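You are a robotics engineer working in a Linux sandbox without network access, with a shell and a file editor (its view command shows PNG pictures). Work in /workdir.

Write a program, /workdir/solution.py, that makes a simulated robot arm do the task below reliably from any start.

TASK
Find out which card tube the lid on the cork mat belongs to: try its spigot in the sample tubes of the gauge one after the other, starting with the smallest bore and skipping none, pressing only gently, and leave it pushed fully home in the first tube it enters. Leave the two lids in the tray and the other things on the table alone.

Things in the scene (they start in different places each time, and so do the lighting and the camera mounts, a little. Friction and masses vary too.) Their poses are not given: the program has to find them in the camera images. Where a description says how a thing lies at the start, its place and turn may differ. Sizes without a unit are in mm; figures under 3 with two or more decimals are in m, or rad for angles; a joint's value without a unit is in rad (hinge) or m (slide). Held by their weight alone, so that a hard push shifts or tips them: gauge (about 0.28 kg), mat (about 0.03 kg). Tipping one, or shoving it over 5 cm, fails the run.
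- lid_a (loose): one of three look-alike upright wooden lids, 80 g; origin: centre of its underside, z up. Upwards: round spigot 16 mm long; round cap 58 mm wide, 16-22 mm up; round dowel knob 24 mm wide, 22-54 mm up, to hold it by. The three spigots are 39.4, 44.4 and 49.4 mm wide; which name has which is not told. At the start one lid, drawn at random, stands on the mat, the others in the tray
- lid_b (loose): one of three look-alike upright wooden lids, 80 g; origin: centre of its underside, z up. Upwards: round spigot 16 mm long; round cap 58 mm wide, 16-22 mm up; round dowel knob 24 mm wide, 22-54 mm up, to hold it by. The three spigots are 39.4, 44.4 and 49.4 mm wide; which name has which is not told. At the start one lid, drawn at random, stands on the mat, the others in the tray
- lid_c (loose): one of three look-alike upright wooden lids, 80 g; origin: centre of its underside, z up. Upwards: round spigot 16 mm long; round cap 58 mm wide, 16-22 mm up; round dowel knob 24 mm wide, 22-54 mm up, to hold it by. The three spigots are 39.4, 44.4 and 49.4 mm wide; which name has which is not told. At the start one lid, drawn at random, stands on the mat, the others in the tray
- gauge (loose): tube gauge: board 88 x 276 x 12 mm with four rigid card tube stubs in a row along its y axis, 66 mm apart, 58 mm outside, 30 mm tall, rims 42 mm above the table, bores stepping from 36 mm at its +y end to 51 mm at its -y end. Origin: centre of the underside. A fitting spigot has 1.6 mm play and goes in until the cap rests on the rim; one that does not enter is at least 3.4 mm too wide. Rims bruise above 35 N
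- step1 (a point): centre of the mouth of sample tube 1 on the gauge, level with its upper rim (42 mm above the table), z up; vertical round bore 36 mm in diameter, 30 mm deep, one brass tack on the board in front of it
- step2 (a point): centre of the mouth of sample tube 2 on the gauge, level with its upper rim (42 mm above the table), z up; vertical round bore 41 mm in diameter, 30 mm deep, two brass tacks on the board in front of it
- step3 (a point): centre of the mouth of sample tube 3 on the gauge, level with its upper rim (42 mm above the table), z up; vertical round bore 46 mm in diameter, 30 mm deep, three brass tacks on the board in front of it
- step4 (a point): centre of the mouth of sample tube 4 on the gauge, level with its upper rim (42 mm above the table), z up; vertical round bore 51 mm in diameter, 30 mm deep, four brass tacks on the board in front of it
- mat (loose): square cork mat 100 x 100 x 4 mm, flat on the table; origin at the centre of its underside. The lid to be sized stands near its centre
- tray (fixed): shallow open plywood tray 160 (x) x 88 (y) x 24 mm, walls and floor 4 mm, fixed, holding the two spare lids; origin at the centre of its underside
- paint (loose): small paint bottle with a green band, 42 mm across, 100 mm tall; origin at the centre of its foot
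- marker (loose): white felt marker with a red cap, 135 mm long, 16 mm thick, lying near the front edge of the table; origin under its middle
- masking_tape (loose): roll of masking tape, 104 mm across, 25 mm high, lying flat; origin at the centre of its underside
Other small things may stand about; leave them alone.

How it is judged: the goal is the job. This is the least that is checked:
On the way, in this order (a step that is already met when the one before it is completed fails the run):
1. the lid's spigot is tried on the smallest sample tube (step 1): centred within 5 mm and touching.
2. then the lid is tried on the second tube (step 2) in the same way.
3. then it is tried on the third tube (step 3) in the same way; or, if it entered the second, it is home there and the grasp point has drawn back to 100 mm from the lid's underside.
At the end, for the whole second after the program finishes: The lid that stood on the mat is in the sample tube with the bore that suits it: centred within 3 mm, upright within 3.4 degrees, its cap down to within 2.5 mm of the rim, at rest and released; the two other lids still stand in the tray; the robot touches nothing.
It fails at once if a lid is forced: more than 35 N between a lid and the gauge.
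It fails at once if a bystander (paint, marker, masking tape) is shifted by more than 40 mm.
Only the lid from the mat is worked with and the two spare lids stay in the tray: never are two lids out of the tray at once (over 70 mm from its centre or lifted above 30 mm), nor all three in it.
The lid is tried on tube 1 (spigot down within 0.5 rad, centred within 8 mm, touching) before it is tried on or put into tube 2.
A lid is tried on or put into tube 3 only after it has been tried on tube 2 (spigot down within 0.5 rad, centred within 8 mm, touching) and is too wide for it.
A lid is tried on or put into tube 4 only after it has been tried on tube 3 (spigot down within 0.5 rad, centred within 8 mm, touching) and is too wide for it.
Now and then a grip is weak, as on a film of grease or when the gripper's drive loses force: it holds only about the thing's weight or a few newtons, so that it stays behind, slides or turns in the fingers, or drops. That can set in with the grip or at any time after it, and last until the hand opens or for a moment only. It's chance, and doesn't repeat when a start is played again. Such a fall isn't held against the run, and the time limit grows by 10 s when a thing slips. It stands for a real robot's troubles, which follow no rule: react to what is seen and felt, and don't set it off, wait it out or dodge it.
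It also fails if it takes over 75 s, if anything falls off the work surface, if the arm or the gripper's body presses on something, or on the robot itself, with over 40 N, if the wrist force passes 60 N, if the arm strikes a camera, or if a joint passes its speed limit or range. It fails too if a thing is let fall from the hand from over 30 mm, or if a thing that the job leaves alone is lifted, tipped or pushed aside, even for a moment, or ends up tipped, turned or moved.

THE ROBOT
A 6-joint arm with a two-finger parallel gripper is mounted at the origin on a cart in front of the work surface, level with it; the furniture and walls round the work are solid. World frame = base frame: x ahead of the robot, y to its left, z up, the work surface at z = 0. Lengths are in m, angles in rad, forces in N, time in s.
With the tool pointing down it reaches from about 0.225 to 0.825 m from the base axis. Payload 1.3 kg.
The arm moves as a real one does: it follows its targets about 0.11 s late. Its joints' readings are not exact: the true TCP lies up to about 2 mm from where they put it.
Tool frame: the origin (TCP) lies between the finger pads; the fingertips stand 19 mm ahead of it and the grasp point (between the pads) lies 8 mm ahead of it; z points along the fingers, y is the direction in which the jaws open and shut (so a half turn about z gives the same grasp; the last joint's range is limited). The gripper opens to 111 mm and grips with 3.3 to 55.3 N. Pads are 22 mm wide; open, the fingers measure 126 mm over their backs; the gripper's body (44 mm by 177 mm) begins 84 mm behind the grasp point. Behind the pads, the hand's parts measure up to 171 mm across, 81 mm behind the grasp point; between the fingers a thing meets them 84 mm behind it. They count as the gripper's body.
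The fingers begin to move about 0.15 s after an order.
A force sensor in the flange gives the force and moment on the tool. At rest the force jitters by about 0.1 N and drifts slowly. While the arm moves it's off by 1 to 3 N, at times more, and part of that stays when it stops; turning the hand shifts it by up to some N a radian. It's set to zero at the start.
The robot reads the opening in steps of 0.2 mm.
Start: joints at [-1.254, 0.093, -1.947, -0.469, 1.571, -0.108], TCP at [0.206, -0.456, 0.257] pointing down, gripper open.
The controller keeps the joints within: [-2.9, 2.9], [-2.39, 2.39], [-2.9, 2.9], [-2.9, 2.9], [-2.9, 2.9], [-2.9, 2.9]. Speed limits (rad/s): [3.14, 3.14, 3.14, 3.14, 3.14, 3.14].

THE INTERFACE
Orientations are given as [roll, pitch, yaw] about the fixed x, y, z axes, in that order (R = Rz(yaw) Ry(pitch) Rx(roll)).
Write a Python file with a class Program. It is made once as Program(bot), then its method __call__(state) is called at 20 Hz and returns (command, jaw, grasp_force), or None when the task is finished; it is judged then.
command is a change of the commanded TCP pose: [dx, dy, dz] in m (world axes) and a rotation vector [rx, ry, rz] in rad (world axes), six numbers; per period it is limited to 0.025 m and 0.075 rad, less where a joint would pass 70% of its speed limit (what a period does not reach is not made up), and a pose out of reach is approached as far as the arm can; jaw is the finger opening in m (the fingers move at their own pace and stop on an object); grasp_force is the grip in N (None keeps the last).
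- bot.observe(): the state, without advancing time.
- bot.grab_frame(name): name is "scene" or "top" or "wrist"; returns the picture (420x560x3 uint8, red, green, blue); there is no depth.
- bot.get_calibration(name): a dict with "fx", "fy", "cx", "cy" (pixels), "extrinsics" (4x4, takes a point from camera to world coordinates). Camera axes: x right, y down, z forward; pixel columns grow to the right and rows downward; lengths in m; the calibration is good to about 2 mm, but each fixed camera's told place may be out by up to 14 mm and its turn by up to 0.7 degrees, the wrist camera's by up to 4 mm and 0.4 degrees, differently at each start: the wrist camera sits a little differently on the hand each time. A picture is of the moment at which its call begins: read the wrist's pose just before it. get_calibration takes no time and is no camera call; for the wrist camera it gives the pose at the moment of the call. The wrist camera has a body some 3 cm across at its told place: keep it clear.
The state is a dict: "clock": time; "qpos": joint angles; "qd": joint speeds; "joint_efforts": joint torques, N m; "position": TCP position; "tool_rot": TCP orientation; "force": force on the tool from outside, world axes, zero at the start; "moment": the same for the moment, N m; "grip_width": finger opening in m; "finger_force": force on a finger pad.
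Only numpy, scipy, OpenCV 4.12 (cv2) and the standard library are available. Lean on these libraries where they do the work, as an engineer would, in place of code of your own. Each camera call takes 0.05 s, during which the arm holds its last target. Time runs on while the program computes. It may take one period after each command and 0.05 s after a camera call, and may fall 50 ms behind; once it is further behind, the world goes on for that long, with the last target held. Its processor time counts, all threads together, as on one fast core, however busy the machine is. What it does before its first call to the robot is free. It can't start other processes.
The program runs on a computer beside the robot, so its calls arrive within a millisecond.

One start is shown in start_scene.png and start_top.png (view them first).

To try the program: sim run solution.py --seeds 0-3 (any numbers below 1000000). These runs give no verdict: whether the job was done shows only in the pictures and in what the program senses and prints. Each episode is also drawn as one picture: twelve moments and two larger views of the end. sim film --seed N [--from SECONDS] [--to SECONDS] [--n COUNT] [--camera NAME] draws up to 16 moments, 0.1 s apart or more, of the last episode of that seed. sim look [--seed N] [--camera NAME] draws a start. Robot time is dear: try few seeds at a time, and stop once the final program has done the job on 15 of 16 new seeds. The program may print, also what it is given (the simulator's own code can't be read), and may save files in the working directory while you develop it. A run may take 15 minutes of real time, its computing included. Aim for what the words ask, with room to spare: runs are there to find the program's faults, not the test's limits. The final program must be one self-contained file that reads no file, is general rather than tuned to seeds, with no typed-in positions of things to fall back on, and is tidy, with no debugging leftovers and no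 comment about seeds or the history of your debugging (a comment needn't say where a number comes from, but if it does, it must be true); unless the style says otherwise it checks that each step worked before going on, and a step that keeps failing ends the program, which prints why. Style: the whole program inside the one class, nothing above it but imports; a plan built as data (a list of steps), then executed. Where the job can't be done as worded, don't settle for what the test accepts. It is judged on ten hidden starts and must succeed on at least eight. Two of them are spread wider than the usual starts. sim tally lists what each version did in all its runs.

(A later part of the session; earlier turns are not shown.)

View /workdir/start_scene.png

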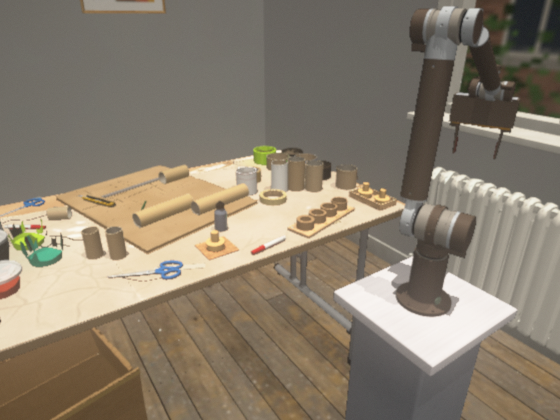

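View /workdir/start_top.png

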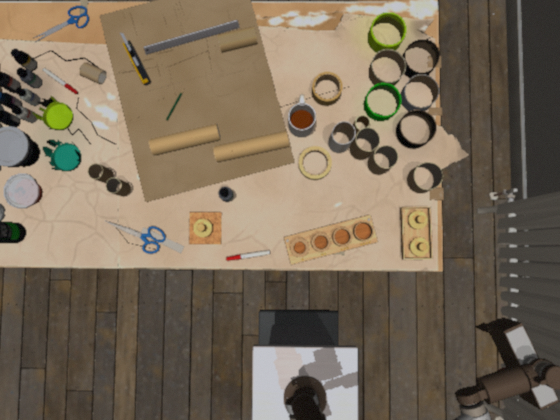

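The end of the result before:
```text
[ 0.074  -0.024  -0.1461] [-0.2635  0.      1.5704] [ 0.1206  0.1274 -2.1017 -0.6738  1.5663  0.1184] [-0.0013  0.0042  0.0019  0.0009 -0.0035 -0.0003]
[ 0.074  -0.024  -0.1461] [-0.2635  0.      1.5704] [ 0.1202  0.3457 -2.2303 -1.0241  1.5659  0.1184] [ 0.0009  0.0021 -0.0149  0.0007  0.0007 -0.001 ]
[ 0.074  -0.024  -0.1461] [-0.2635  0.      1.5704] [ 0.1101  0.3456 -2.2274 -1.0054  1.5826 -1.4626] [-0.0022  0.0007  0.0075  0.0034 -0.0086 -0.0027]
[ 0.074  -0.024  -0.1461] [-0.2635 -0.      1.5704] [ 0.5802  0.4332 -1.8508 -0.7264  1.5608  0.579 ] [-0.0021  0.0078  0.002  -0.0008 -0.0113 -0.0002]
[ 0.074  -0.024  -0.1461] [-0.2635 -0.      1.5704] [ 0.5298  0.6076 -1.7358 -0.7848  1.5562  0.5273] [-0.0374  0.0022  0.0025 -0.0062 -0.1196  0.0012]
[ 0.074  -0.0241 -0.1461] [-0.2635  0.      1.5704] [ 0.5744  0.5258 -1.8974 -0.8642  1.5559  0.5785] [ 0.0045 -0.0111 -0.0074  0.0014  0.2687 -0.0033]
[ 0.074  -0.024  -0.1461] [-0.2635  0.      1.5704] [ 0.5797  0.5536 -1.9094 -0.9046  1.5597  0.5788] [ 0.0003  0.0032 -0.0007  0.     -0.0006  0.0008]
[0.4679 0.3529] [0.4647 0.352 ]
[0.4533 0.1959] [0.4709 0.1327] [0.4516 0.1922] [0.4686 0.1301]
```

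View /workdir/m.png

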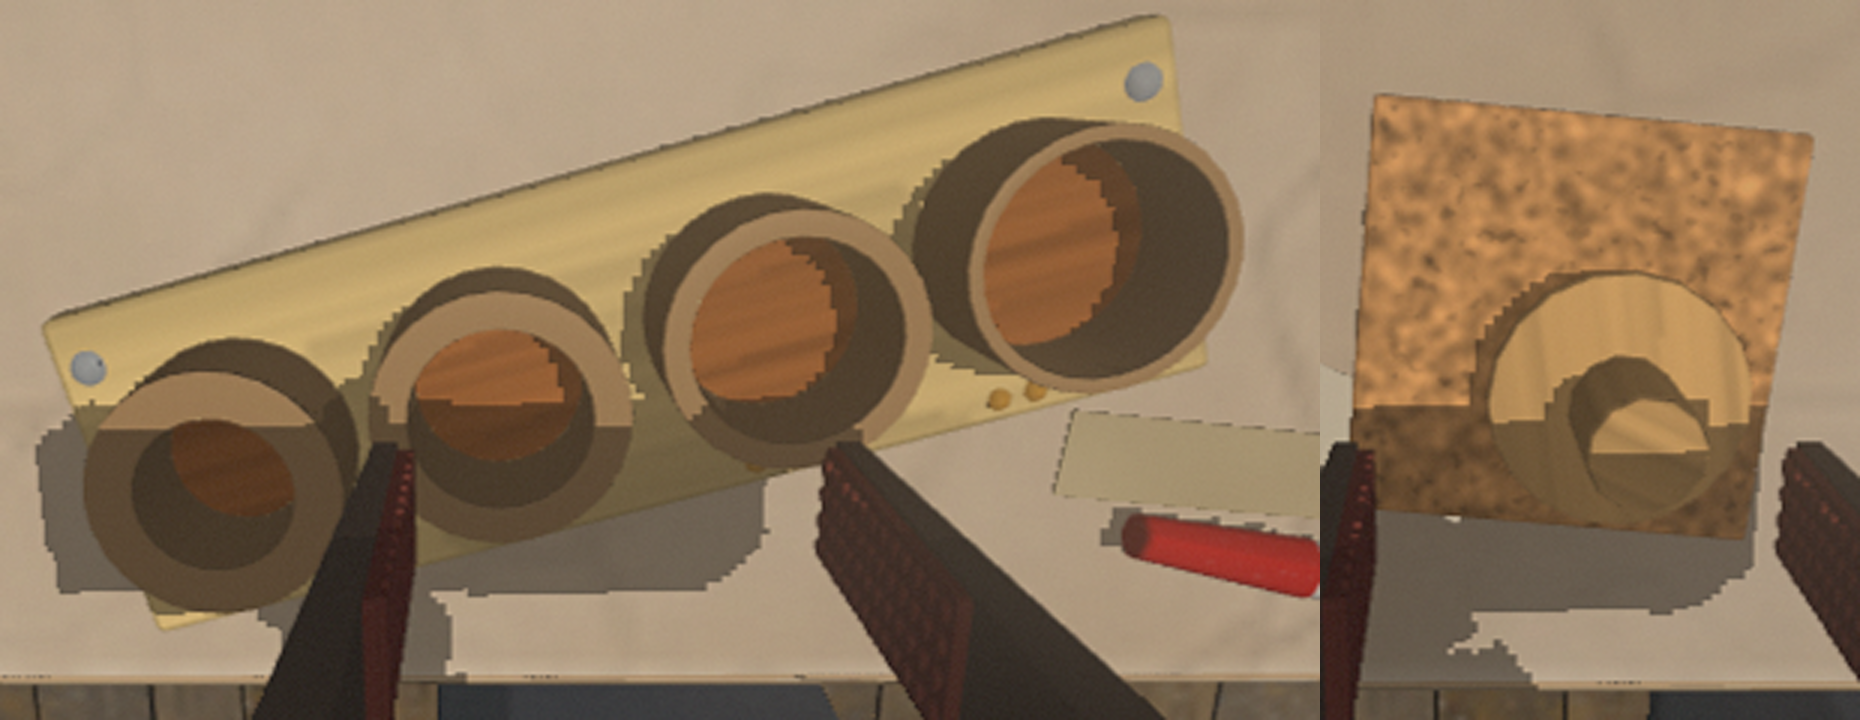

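```bash
cd /workdir; cat > p2.py <<'E'
import numpy as np, cv2, pickle
from scipy.spatial.transform import Rotation as Rot
class Program:
    def __init__(s,bot):
        s.bot=bot; s.g=s.run(); s.D=[]; s.L=[]; s.jaw=.07; s.F=30; s.p=np.zeros(3)
    def __call__(s,st):
        s.st=st; s.L.append((st,s.p.copy())); return next(s.g,None)
    def wait(s,n):
        for k in range(n): yield np.zeros(6),s.jaw,s.F
    def sync(s):
        yield from s.wait(10)
        s.p=np.mean([l[0]['position'] for l in s.L[-8:]],0); s.R=Rot.from_euler('xyz',[l[0]['tool_rot'] for l in s.L[-8:]]).mean()
    def move(s,p,yaw=0,w=16):
        R=Rot.from_euler('xyz',[np.pi,0,yaw]); d=np.array(p)-s.p; r=(R*s.R.inv()).as_rotvec()
        n=int(max(np.linalg.norm(d)/0.012,np.linalg.norm(r)/0.04,12)); u=np.linspace(0,1,n+1); u=np.diff(u*u*(3-2*u))
        for k in u:
            s.p=s.p+d*k; yield np.r_[d*k,r*k],s.jaw,s.F
        s.R=R
        yield from s.wait(w)
    def snap(s,n='wrist'):
        st=s.bot.observe(); c=s.bot.get_calibration(n); s.D.append((n,st,c,s.bot.grab_frame(n)))
    def run(s):
        yield from s.sync()
        l=(.4647,.352); t1=np.array([.4525,.195]); t2=np.array([.470,.1317])
        yield from s.move((.42,.1,.15)); s.snap()
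        yield from s.sync()
        yield from s.move((*l,.12)); s.snap()
        yield from s.move((*l,.05)); s.snap()
        s.jaw=0; yield from s.wait(25); s.snap()
        yield from s.move((*l,.10)); s.snap()
        for k in range(2):
            t=t1+(t2-t1)*k
            yield from s.move((*t,.095)); s.snap()
            f0=s.st['force'][2]
            while s.st['force'][2]-f0<3 and s.p[2]>.07:
                s.p=s.p-[0,0,.0004]; yield np.r_[0,0,-.0004,0,0,0],s.jaw,s.F
            yield from s.wait(15); s.snap()
            yield from s.move((*t,.095),w=2)
        yield from s.wait(40)
        pickle.dump((s.D,s.L),open('d/b.pkl','wb'))
E
sim run p2.py --seeds 1; python3 -c "
import pickle,cv2,numpy as np
D,L=pickle.load(open('d/b.pkl','rb'));I=[d[3][...,::-1] for d in D]
cv2.imwrite('m2.png',np.vstack([np.hstack(I[i:i+3]) for i in (0,3,6)]))
np.set_printoptions(precision=2,suppress=True,linewidth=200,floatmode='fixed')
for i,(s,p) in enumerate(L):
  if i<12 or (i>55 and i%2==0): print('%.2f'%s['clock'],'%.1f'%(p[2]*1e3),(s['position']-p)*1e3,'%.1f'%(s['tool_rot'][1]*1e3),s['force'],s['moment'][:2],'%.1f %.0f'%(s['grip_width']*1e3,s['finger_force']))
"; python3 -c "import matplotlib"
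```

View /workdir/m2.png

```text
seed 1: ran (22.0 s)
  peaks (forces smoothed over 0.04 s; joint_speed as a share of its limit): {'wrist_N': 6.26, 'joint_speed': 0.32}
seed 1 drawn, picture: /workdir/pics/film_3_1.png
1 run
0.00 0.0 [ 204.63 -451.35  252.81] 16.4 [0.00 0.00 0.00] [0.01 0.01] 111.1 0
0.05 0.0 [ 204.60 -451.37  252.85] 16.3 [-0.07 -0.03  0.13] [0.00 0.01] 111.1 0
0.10 0.0 [ 204.62 -451.35  252.83] 16.4 [ 0.16 -0.02  0.06] [-0.00 -0.01] 111.1 0
0.15 0.0 [ 204.60 -451.36  252.82] 16.4 [-0.01  0.03  0.04] [ 0.00 -0.00] 111.1 0
0.20 0.0 [ 204.62 -451.34  252.83] 16.4 [-0.12 -0.08 -0.12] [-0.01 -0.00] 107.7 0
0.25 0.0 [ 204.61 -451.34  252.82] 16.4 [-0.08  0.01 -0.28] [0.00 0.01] 101.2 0
0.30 0.0 [ 204.62 -451.38  252.84] 16.3 [-0.20 -0.05  0.01] [ 0.01 -0.00] 93.9 0
0.35 0.0 [ 204.62 -451.37  252.85] 16.3 [-0.07  0.20  0.19] [-0.01  0.00] 86.1 0
0.40 0.0 [ 204.59 -451.36  252.83] 16.4 [ 0.12  0.07 -0.02] [-0.02  0.01] 78.2 0
0.45 0.0 [ 204.61 -451.36  252.84] 16.3 [-0.06  0.08  0.24] [-0.02 -0.00] 72.9 0
0.50 0.0 [ 204.61 -451.35  252.82] 16.4 [0.08 0.07 0.21] [ 0.01 -0.00] 71.1 0
0.55 252.7 [-0.26 -0.66  0.13] 16.3 [-0.07  0.08  0.30] [0.02 0.01] 70.3 0
2.80 151.9 [ -8.63 -12.05   7.21] -12.5 [1.64 4.80 0.93] [ 0.05 -0.01] 70.1 0
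2.90 150.5 [-6.53 -8.21  6.54] -13.5 [ 1.17  5.53 -0.02] [0.08 0.01] 70.1 0
3.00 150.0 [-2.97 -4.66  5.84] -15.4 [1.24 5.08 0.13] [0.06 0.00] 70.1 0
3.10 150.0 [-0.72 -3.10  5.08] -15.6 [1.40 5.16 0.23] [ 0.06 -0.00] 70.1 0
3.20 150.0 [ 0.25 -3.25  4.78] -15.8 [1.87 5.15 0.10] [ 0.03 -0.00] 70.1 0
3.30 150.0 [ 0.68 -3.31  4.64] -15.8 [1.38 4.74 0.23] [0.04 0.02] 70.1 0
3.40 150.0 [ 0.92 -3.34  4.59] -15.8 [1.52 5.00 0.50] [0.04 0.01] 70.1 0
3.50 150.0 [ 1.06 -3.38  4.58] -16.0 [1.55 5.23 0.13] [0.03 0.00] 70.1 0
3.60 150.0 [ 1.16 -3.38  4.60] -16.1 [ 1.66  5.17 -0.05] [ 0.05 -0.00] 70.1 0
3.70 150.0 [ 1.21 -3.39  4.61] -16.2 [1.61 5.07 0.07] [0.03 0.01] 70.1 0
3.80 150.0 [ 1.23 -3.38  4.62] -16.2 [1.73 5.26 0.03] [0.04 0.02] 70.1 0
3.95 150.0 [ 1.39 -3.85  4.65] -16.3 [1.51 5.06 0.05] [0.02 0.00] 70.1 0
4.05 150.0 [ 1.42 -4.06  4.64] -16.3 [1.37 5.30 0.12] [0.05 0.00] 70.1 0
4.15 150.0 [ 1.45 -4.17  4.65] -16.3 [1.63 5.21 0.07] [0.03 0.01] 70.1 0
4.25 150.0 [ 1.45 -4.20  4.64] -16.3 [ 1.47  5.16 -0.02] [0.04 0.02] 70.1 0
4.35 150.0 [ 1.45 -4.29  4.63] -16.3 [1.24 5.41 0.23] [ 0.04 -0.00] 70.1 0
4.45 153.8 [-0.83 -6.61  0.77] -16.2 [1.01 4.82 0.29] [0.03 0.03] 70.1 0
4.55 151.4 [ -0.76 -23.71   2.20] -17.4 [2.48 3.91 0.76] [ 0.04 -0.01] 70.1 0
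4.65 147.8 [ -2.34 -29.19   3.41] -15.2 [2.38 3.84 0.62] [0.05 0.03] 70.1 0
4.75 143.4 [ -2.25 -38.85   4.21] -16.2 [2.52 2.46 0.91] [-0.25 -0.03] 70.1 0
4.85 138.6 [ -2.43 -41.06   4.79] -14.0 [2.16 4.70 0.47] [0.03 0.02] 70.1 0
4.95 133.6 [ -1.03 -42.34   5.61] -16.9 [ 0.83  3.65 -0.04] [ 0.02 -0.00] 70.1 0
5.05 129.0 [ -0.72 -39.99   5.18] -13.2 [ 0.47  4.45 -0.09] [ 0.03 -0.01] 70.1 0
5.15 125.0 [ -0.58 -34.15   4.44] -8.7 [2.04 4.29 0.59] [ 0.03 -0.02] 70.1 0
5.25 121.9 [ -0.95 -24.97   3.34] -6.1 [ 2.02  5.63 -1.46] [ 0.04 -0.03] 70.1 0
5.35 120.2 [ -1.39 -13.13   1.84] -3.5 [1.43 4.78 0.11] [ 0.12 -0.01] 70.1 0
5.45 120.0 [ 0.27 -3.41  0.26] -2.0 [ 1.72  5.79 -0.21] [0.12 0.01] 70.1 0
5.55 120.0 [ 0.67 -1.04 -0.20] -1.3 [2.00 4.89 0.12] [0.03 0.00] 70.1 0
5.65 120.0 [ 0.69 -0.75 -0.06] -1.2 [ 1.60  4.88 -0.07] [0.02 0.00] 70.1 0
5.75 120.0 [ 0.57 -0.70 -0.12] -0.7 [1.75 5.01 0.06] [ 0.03 -0.03] 70.1 0
5.85 120.0 [ 0.39 -0.53 -0.16] -0.4 [1.65 4.80 0.14] [0.03 0.01] 70.1 0
5.95 120.0 [ 0.25 -0.37 -0.15] -0.3 [ 1.45  4.92 -0.02] [ 0.02 -0.00] 70.1 0
6.05 120.0 [ 0.15 -0.25 -0.15] -0.2 [1.62 4.91 0.19] [ 0.03 -0.00] 70.1 0
6.15 120.0 [ 0.05 -0.10 -0.15] 0.0 [1.52 4.88 0.11] [0.01 0.00] 70.1 0
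6.30 118.6 [ 0.02 -0.06  1.24] 0.0 [1.52 4.81 0.04] [0.04 0.01] 70.1 0
6.40 109.1 [0.69 0.44 9.45] -1.3 [1.25 5.19 1.06] [0.04 0.03] 70.1 0
6.50 93.7 [ 3.27  1.98 17.73] -7.8 [2.22 4.48 1.06] [ 0.03 -0.03] 70.1 0
6.60 76.3 [ 2.92  1.82 19.28] -5.4 [ 1.60  5.09 -0.25] [0.03 0.02] 70.1 0
6.70 60.9 [ 2.79  1.74 17.53] -4.4 [0.59 3.48 0.71] [ 0.03 -0.02] 70.1 0
6.80 51.4 [ 2.42  1.43 11.76] -2.6 [ 1.50  5.45 -1.33] [ 0.01 -0.02] 70.1 0
6.90 50.0 [1.76 1.13 3.78] -1.3 [ 1.81  4.87 -0.73] [ 0.02 -0.01] 70.1 0
7.00 50.0 [1.44 0.95 1.52] -2.1 [2.08 5.09 0.34] [ 0.04 -0.01] 70.1 0
7.10 50.0 [1.16 0.75 1.22] -2.4 [1.92 4.94 0.39] [ 0.03 -0.01] 70.1 0
7.20 50.0 [0.68 0.48 0.82] -1.6 [1.69 4.85 0.28] [ 0.02 -0.02] 70.1 0
7.30 50.0 [0.39 0.30 0.56] -1.0 [1.67 4.77 0.09] [ 0.04 -0.02] 70.1 0
7.40 50.0 [0.22 0.18 0.35] -0.6 [1.92 4.81 0.38] [ 0.03 -0.02] 70.1 0
7.50 50.0 [0.10 0.13 0.21] -0.4 [1.64 5.03 0.55] [ 0.04 -0.02] 70.1 0
7.60 50.0 [0.05 0.10 0.14] -0.2 [1.74 5.05 0.41] [ 0.03 -0.01] 70.1 0
7.75 50.0 [0.00 0.08 0.08] -0.1 [1.74 4.73 0.55] [ 0.03 -0.01] 70.1 0
7.85 50.0 [-0.03  0.02  0.02] 0.0 [1.69 5.05 0.46] [ 0.03 -0.00] 70.1 0
7.95 50.0 [-0.01  0.05  0.04] -0.1 [1.85 4.87 0.39] [ 0.03 -0.01] 60.2 0
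8.05 50.0 [-0.04  0.05  0.03] -0.0 [1.80 5.10 0.45] [0.02 0.00] 45.0 0
8.15 50.0 [-0.04  0.03  0.00] 0.0 [1.82 4.96 0.57] [ 0.01 -0.02] 29.3 0
8.25 50.0 [ 0.44 -0.73  0.05] -2.1 [1.63 4.82 0.32] [0.03 0.02] 23.4 30
8.35 50.0 [ 0.45 -0.75  0.00] -2.1 [1.64 4.82 0.52] [0.03 0.02] 23.4 30
8.45 50.0 [ 0.47 -0.71  0.04] -2.2 [1.77 4.98 0.37] [0.03 0.00] 23.4 30
8.55 50.0 [ 0.46 -0.74  0.03] -2.1 [1.70 4.99 0.64] [0.02 0.01] 23.4 30
8.65 50.0 [ 0.45 -0.72  0.05] -2.2 [1.63 4.91 0.41] [0.02 0.01] 23.4 30
8.75 50.0 [ 0.44 -0.72  0.03] -2.1 [1.71 4.86 0.59] [0.01 0.02] 23.4 30
8.85 50.0 [ 0.44 -0.71  0.04] -2.2 [1.68 4.99 0.44] [0.03 0.01] 23.4 30
8.95 50.0 [ 0.43 -0.72  0.01] -2.2 [1.67 4.92 0.51] [0.01 0.01] 23.4 30
9.10 53.7 [ 0.45 -0.72 -3.68] -2.1 [1.48 4.94 0.50] [ 0.01 -0.00] 23.4 30
9.20 63.0 [ -1.02  -1.38 -12.85] 4.7 [2.56 5.55 0.14] [ 0.08 -0.08] 23.4 30
9.30 75.0 [ -3.44  -2.71 -18.70] 12.3 [ 2.23  5.58 -1.28] [ 0.04 -0.00] 23.4 30
9.40 87.0 [ -3.09  -2.28 -17.52] 9.9 [ 1.44  5.34 -1.47] [0.05 0.01] 23.4 30
9.50 96.3 [ -2.58  -1.94 -14.26] 7.9 [ 1.65  5.01 -1.06] [0.03 0.01] 23.4 30
9.60 100.0 [-1.66 -1.39 -7.70] 5.0 [ 1.60  5.46 -0.07] [ 0.03 -0.02] 23.4 30
9.70 100.0 [-0.66 -0.75 -2.26] 1.8 [ 2.12  5.09 -0.07] [ 0.04 -0.02] 23.4 30
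9.80 100.0 [-0.88 -0.80 -1.71] 3.0 [ 1.41  4.94 -0.55] [ 0.03 -0.01] 23.4 30
9.90 100.0 [-0.58 -0.65 -1.23] 2.2 [ 1.48  4.90 -0.84] [0.03 0.00] 23.4 30
10.00 100.0 [-0.27 -0.46 -0.71] 1.3 [ 1.64  4.98 -1.04] [0.02 0.00] 23.4 30
10.10 100.0 [-0.12 -0.32 -0.41] 0.8 [ 1.62  4.98 -1.00] [0.04 0.01] 23.4 30
10.20 100.0 [-0.02 -0.28 -0.23] 0.5 [ 1.91  4.76 -0.62] [0.03 0.01] 23.4 30
10.30 100.0 [ 0.06 -0.24 -0.09] 0.2 [ 1.82  4.77 -0.84] [ 0.04 -0.00] 23.4 30
10.40 100.0 [ 0.06 -0.21 -0.05] 0.1 [ 1.83  5.02 -0.85] [0.03 0.02] 23.4 30
10.55 99.7 [0.80 9.75 0.76] -0.2 [ 1.83  4.75 -1.65] [ 0.04 -0.00] 23.4 30
10.65 98.9 [ 1.55 28.35  3.78] -3.1 [ 2.11  6.46 -0.47] [ 0.13 -0.03] 23.4 30
10.75 97.8 [ 2.69 36.75  3.58] -1.9 [ 1.62  6.56 -1.59] [0.12 0.01] 23.4 30
10.85 96.6 [ 3.74 39.05  3.86] -3.0 [0.70 6.59 0.42] [ 0.03 -0.01] 23.4 30
10.95 95.7 [ 4.44 33.67  3.77] -4.3 [2.12 6.00 0.79] [0.03 0.00] 23.4 30
11.05 95.1 [ 6.01 17.67  3.46] -6.5 [0.48 4.21 0.67] [0.01 0.04] 23.4 30
11.15 95.0 [4.70 2.71 2.97] -7.7 [ 1.78  4.36 -0.88] [-0.05  0.03] 23.4 30
11.25 95.0 [ 3.25 -1.12  2.18] -5.7 [ 1.95  4.79 -0.46] [0.03 0.02] 23.4 30
11.35 95.0 [1.55 0.15 1.37] -2.5 [ 2.15  5.40 -0.79] [ 0.03 -0.00] 23.4 30
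11.45 95.0 [0.73 1.04 1.04] -0.4 [ 2.07  4.79 -0.59] [ 0.04 -0.01] 23.4 30
11.55 95.0 [0.48 0.66 0.82] -0.2 [ 2.12  4.87 -0.35] [0.04 0.01] 23.4 30
11.65 95.0 [0.37 0.29 0.66] -0.4 [ 2.05  4.83 -0.64] [0.01 0.00] 23.4 30
11.75 95.0 [0.31 0.02 0.56] -0.5 [ 2.09  5.04 -0.66] [ 0.05 -0.00] 23.4 30
11.85 95.0 [ 0.30 -0.12  0.54] -0.7 [ 1.91  4.70 -0.52] [0.03 0.01] 23.4 30
12.00 94.6 [ 0.28 -0.25  0.88] -0.8 [ 2.13  4.49 -0.86] [ 0.03 -0.00] 23.4 30
12.10 93.8 [ 0.40 -0.27  1.80] -2.0 [ 2.07  4.91 -0.88] [ 0.05 -0.01] 23.4 30
12.20 93.0 [ 0.62 -0.23  2.81] -3.9 [ 1.95  5.03 -0.79] [ 0.03 -0.01] 23.4 30
12.30 92.2 [ 0.94 -0.15  3.67] -5.9 [1.94 5.06 0.02] [ 0.03 -0.00] 23.4 30
12.40 91.4 [ 0.59 -0.24  2.83] -3.8 [ 1.86  4.61 -0.28] [0.05 0.01] 23.4 30
12.50 90.6 [ 0.46 -0.31  2.07] -2.5 [1.64 5.18 0.00] [ 0.03 -0.00] 23.4 30
12.60 89.8 [ 0.31 -0.40  1.46] -1.3 [ 1.69  5.20 -0.01] [0.04 0.01] 23.4 30
12.70 89.0 [ 0.21 -0.26  1.13] -0.8 [1.59 5.13 0.25] [ 0.02 -0.01] 23.4 30
12.80 88.2 [0.05 0.02 0.93] -0.3 [ 1.71  5.04 -0.24] [0.03 0.00] 23.4 30
12.90 87.4 [0.00 0.11 0.84] -0.1 [ 2.19  5.26 -0.35] [0.04 0.01] 23.4 30
13.00 86.6 [0.28 0.16 1.15] -1.3 [1.45 4.55 1.31] [-0.01  0.06] 23.4 30
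13.10 85.8 [0.95 0.24 1.91] -3.9 [0.90 4.96 3.19] [-0.04  0.17] 23.4 30
13.20 85.8 [1.30 0.35 1.89] -5.9 [-0.05  4.27  5.68] [-0.08  0.29] 23.4 30
13.30 85.8 [1.38 0.36 1.86] -6.2 [-0.21  4.57  6.47] [-0.09  0.35] 23.4 30
13.40 85.8 [1.38 0.37 1.87] -6.3 [-0.16  4.39  6.44] [-0.10  0.37] 23.4 30
13.50 85.8 [1.40 0.38 1.90] -6.4 [-0.21  4.35  6.38] [-0.10  0.35] 23.4 30
13.60 85.8 [1.38 0.37 1.86] -6.3 [-0.09  4.46  6.44] [-0.09  0.35] 23.4 30
13.70 85.8 [1.40 0.36 1.88] -6.4 [-0.20  4.44  6.24] [-0.09  0.35] 23.4 30
13.80 85.8 [1.39 0.35 1.86] -6.3 [-0.12  4.53  6.40] [-0.10  0.36] 23.4 30
13.95 86.0 [1.37 0.36 1.68] -6.3 [-0.16  4.38  6.39] [-0.10  0.36] 23.4 30
14.05 87.2 [1.38 0.38 0.44] -6.3 [-0.02  4.56  6.25] [-0.09  0.36] 23.4 30
14.15 89.3 [ 1.37  0.38 -1.58] -5.9 [0.64 4.59 6.43] [-0.04  0.25] 23.4 30
14.25 91.5 [ 0.97  0.22 -3.86] -3.3 [3.36 5.32 5.75] [ 0.12 -0.32] 23.4 30
14.35 93.6 [-1.17 -0.31 -5.84] 4.6 [2.46 4.94 2.74] [ 0.10 -0.22] 23.4 30
14.45 94.8 [-3.36 -0.92 -6.74] 11.8 [ 1.25  5.30 -0.95] [ 0.03 -0.01] 23.4 30
14.55 95.0 [-3.53 -0.87 -5.12] 10.9 [ 1.64  5.26 -0.83] [0.03 0.02] 23.4 30
14.65 95.0 [-2.86  0.69 -3.21] 7.3 [ 1.86  4.84 -0.62] [0.03 0.00] 23.4 30
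14.75 95.0 [-4.59  9.54 -1.82] 4.8 [ 2.06  4.89 -0.92] [ 0.04 -0.00] 23.4 30
14.85 95.0 [-6.28 19.20 -0.51] 3.3 [0.91 7.25 0.30] [0.21 0.08] 23.4 30
14.95 95.0 [-3.41 17.12  0.79] -1.6 [ 1.27  4.46 -1.22] [ 0.04 -0.01] 23.4 30
15.05 95.0 [-1.38 14.63  1.72] -4.5 [ 1.69  5.51 -0.26] [ 0.04 -0.01] 23.4 30
15.15 95.0 [0.25 7.69 1.52] -4.1 [ 1.60  4.44 -0.86] [ 0.03 -0.01] 23.4 30
15.25 95.0 [ 2.07 -2.21  0.96] -3.3 [ 1.90  4.03 -1.11] [-0.04 -0.00] 23.4 30
15.35 95.0 [0.87 0.01 0.39] 0.0 [ 2.16  4.70 -0.55] [ 0.05 -0.00] 23.4 30
15.45 95.0 [0.45 0.48 0.19] 0.7 [ 1.95  4.69 -0.49] [0.03 0.00] 23.4 30
15.55 95.0 [ 0.32 -0.10  0.06] 0.5 [ 1.84  4.82 -0.71] [ 0.02 -0.01] 23.4 30
15.65 95.0 [ 0.24 -0.33 -0.03] 0.5 [ 1.81  4.85 -0.86] [0.03 0.00] 23.4 30
15.75 95.0 [ 0.22 -0.47 -0.05] 0.4 [ 1.59  5.04 -0.87] [0.03 0.00] 23.4 30
15.85 95.0 [ 0.21 -0.58 -0.06] 0.3 [ 1.77  5.04 -0.58] [ 0.04 -0.02] 23.4 30
15.95 95.0 [ 0.19 -0.62 -0.08] 0.3 [ 1.61  4.88 -0.75] [ 0.03 -0.00] 23.4 30
16.10 94.6 [ 0.20 -0.70  0.31] 0.1 [ 1.69  4.88 -0.64] [0.04 0.01] 23.4 30
16.20 93.8 [ 0.36 -0.69  1.26] -1.1 [ 1.29  4.89 -0.74] [ 0.05 -0.01] 23.4 30
16.30 93.0 [ 0.46 -0.31  2.24] -3.0 [ 1.56  5.28 -0.72] [0.06 0.01] 23.4 30
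16.40 92.2 [ 0.62 -0.06  3.27] -5.1 [ 1.70  4.80 -0.71] [0.04 0.01] 23.4 30
16.50 91.4 [0.86 0.08 4.24] -7.3 [ 1.41  4.75 -0.40] [ 0.02 -0.00] 23.4 30
16.60 90.6 [0.63 0.14 3.52] -5.5 [ 1.59  4.98 -0.66] [0.01 0.00] 23.4 30
16.70 89.8 [0.37 0.10 2.51] -3.5 [ 1.49  4.97 -0.39] [0.04 0.00] 23.4 30
16.80 89.0 [0.19 0.08 1.74] -1.9 [ 1.67  4.87 -0.50] [ 0.03 -0.00] 23.4 30
16.90 88.2 [0.11 0.07 1.27] -1.0 [ 2.00  4.96 -0.57] [ 0.04 -0.01] 23.4 30
17.00 87.4 [0.07 0.05 1.01] -0.5 [ 1.67  4.99 -0.21] [ 0.04 -0.01] 23.4 30
17.10 86.6 [0.23 0.08 1.14] -1.1 [1.33 5.13 0.46] [0.01 0.04] 23.4 30
17.20 85.8 [0.98 0.11 1.91] -3.8 [0.89 5.18 2.77] [-0.03  0.15] 23.4 30
17.30 85.8 [1.48 0.14 1.87] -5.5 [0.07 5.05 4.95] [-0.02  0.29] 23.4 30
17.40 85.8 [1.58 0.15 1.86] -5.8 [-0.06  4.75  6.10] [-0.03  0.35] 23.4 30
17.50 85.8 [1.60 0.16 1.86] -5.9 [-0.06  4.81  6.05] [-0.05  0.35] 23.4 30
17.60 85.8 [1.59 0.15 1.86] -5.9 [-0.02  4.70  6.23] [-0.04  0.36] 23.4 30
17.70 85.8 [1.58 0.17 1.84] -5.8 [-0.03  4.87  6.11] [-0.04  0.35] 23.4 30
17.80 85.8 [1.58 0.15 1.85] -5.8 [-0.33  4.82  6.03] [-0.04  0.37] 23.4 30
17.90 85.8 [1.59 0.16 1.84] -5.8 [-0.09  4.84  5.95] [-0.05  0.36] 23.4 30
18.05 86.0 [1.61 0.15 1.68] -5.9 [-0.11  4.82  6.25] [-0.03  0.36] 23.4 30
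18.15 87.2 [1.60 0.14 0.41] -5.9 [-0.12  4.79  6.00] [-0.03  0.37] 23.4 30
18.25 89.3 [ 1.57  0.16 -1.61] -5.5 [0.68 4.83 6.42] [0.01 0.24] 23.4 30
18.35 91.5 [ 1.15  0.06 -3.85] -2.8 [3.61 5.53 5.13] [ 0.09 -0.33] 23.4 30
18.45 93.6 [-1.12 -0.32 -5.84] 5.3 [2.08 5.25 2.28] [ 0.07 -0.21] 23.4 30
18.55 94.8 [-3.32 -0.66 -6.68] 12.4 [ 1.61  4.96 -0.71] [0.01 0.00] 23.4 30
18.65 95.0 [-3.32 -0.67 -4.84] 10.5 [ 2.13  5.04 -0.61] [ 0.04 -0.03] 23.4 30
18.75 95.0 [-2.92 -0.53 -3.44] 8.5 [ 1.92  4.72 -0.57] [0.04 0.01] 23.4 30
18.85 95.0 [-1.61 -0.31 -1.83] 4.4 [ 2.21  5.17 -0.49] [ 0.03 -0.01] 23.4 30
18.95 95.0 [-0.93 -0.20 -1.00] 2.4 [ 2.04  4.70 -0.94] [0.03 0.00] 23.4 30
19.05 95.0 [-0.51 -0.09 -0.49] 1.2 [ 1.86  4.87 -0.90] [0.03 0.00] 23.4 30
19.15 95.0 [-0.29 -0.04 -0.25] 0.6 [ 1.74  4.47 -0.99] [0.02 0.00] 23.4 30
19.25 95.0 [-0.17 -0.01 -0.13] 0.3 [ 1.86  4.50 -0.43] [ 0.01 -0.00] 23.4 30
19.35 95.0 [-0.05  0.00 -0.02] -0.0 [ 1.81  4.81 -0.86] [0.03 0.01] 23.4 30
19.45 95.0 [-0.03 -0.03  0.01] -0.1 [ 1.91  4.37 -0.70] [0.04 0.00] 23.4 30
19.55 95.0 [-0.11 -0.01 -0.08] 0.4 [ 1.85  4.75 -0.89] [ 0.02 -0.01] 23.4 30
19.65 95.0 [-0.09 -0.01 -0.05] 0.3 [ 1.91  4.65 -0.80] [ 0.03 -0.01] 23.4 30
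19.75 95.0 [-0.10  0.03 -0.06] 0.4 [ 1.68  4.50 -0.75] [ 0.03 -0.02] 23.4 30
19.85 95.0 [-0.11  0.02 -0.06] 0.4 [ 1.70  4.53 -0.80] [ 0.03 -0.01] 23.4 30
19.95 95.0 [-0.11  0.03 -0.05] 0.4 [ 1.67  4.61 -0.79] [0.04 0.00] 23.4 30
20.05 95.0 [-0.11  0.05 -0.06] 0.4 [ 1.58  4.63 -0.81] [ 0.02 -0.00] 23.4 30
20.15 95.0 [-0.10  0.05 -0.04] 0.4 [ 1.53  4.51 -0.92] [ 0.03 -0.00] 23.4 30
20.25 95.0 [-0.10  0.03 -0.04] 0.4 [ 1.78  4.51 -0.84] [ 0.03 -0.01] 23.4 30
20.35 95.0 [-0.12  0.02 -0.07] 0.4 [ 1.77  4.48 -0.91] [0.04 0.01] 23.4 30
20.45 95.0 [-0.09  0.05 -0.05] 0.4 [ 1.82  4.70 -1.02] [0.02 0.01] 23.4 30
20.55 95.0 [-0.10  0.05 -0.04] 0.3 [ 1.70  4.55 -0.96] [0.02 0.01] 23.4 30
20.65 95.0 [-0.11  0.05 -0.05] 0.4 [ 1.70  4.54 -0.98] [0.03 0.00] 23.4 30
Traceback (most recent call last):
  File "<string>", line 1, in <module>
    import matplotlib
ModuleNotFoundError: No module named 'matplotlib'
```

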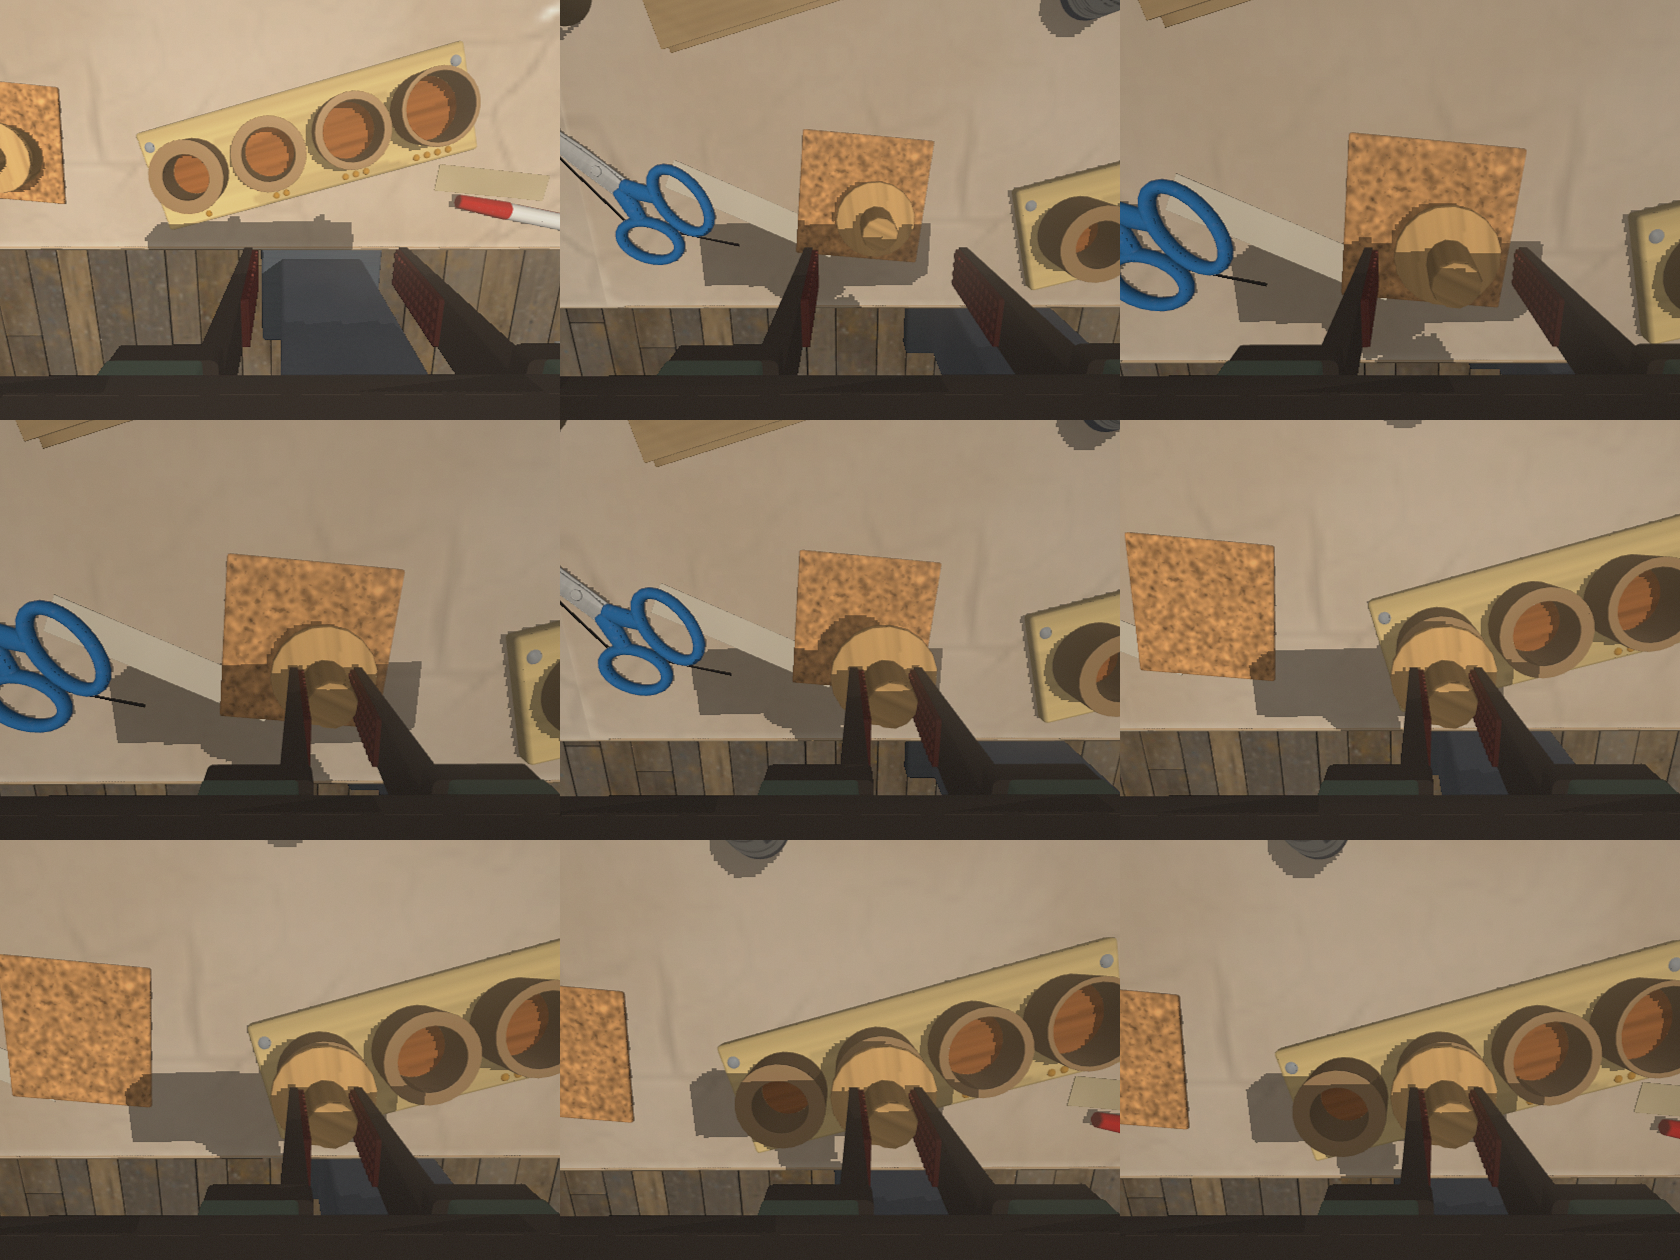

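```bash
cd /workdir; for s in $(seq 10 33); do sim look --seed $s --camera top; done | tail -1; python3 -c "
import pickle,cv2,numpy as np
D,L=pickle.load(open('d/b.pkl','rb'))
I=[cv2.resize(D[i][3][175:325,250:400,::-1],None,fx=6,fy=6,interpolation=cv2.INTER_CUBIC) for i in (4,8)]
cv2.imwrite('m2.png',cv2.convertScaleAbs(np.hstack(I),alpha=1.3))
I=[cv2.imread(f'pics/look_{i}.png')[150:300,90:470] for i in range(9,33)]
cv2.imwrite('m.png',np.vstack([np.hstack(I[i:i+4]) for i in range(0,24,4)]))"; ls pics
```

View /workdir/m2.png

View /workdir/m.png

```text
picture: /workdir/pics/look_32.png
film_2_1.png
film_3_1.png
look_1.png
look_10.png
look_11.png
look_12.png
look_13.png
look_14.png
look_15.png
look_16.png
look_17.png
look_18.png
look_19.png
look_2.png
look_20.png
look_21.png
look_22.png
look_23.png
look_24.png
look_25.png
look_26.png
look_27.png
look_28.png
look_29.png
look_3.png
look_30.png
look_31.png
look_32.png
look_4.png
look_5.png
look_6.png
look_7.png
look_8.png
look_9.png
```

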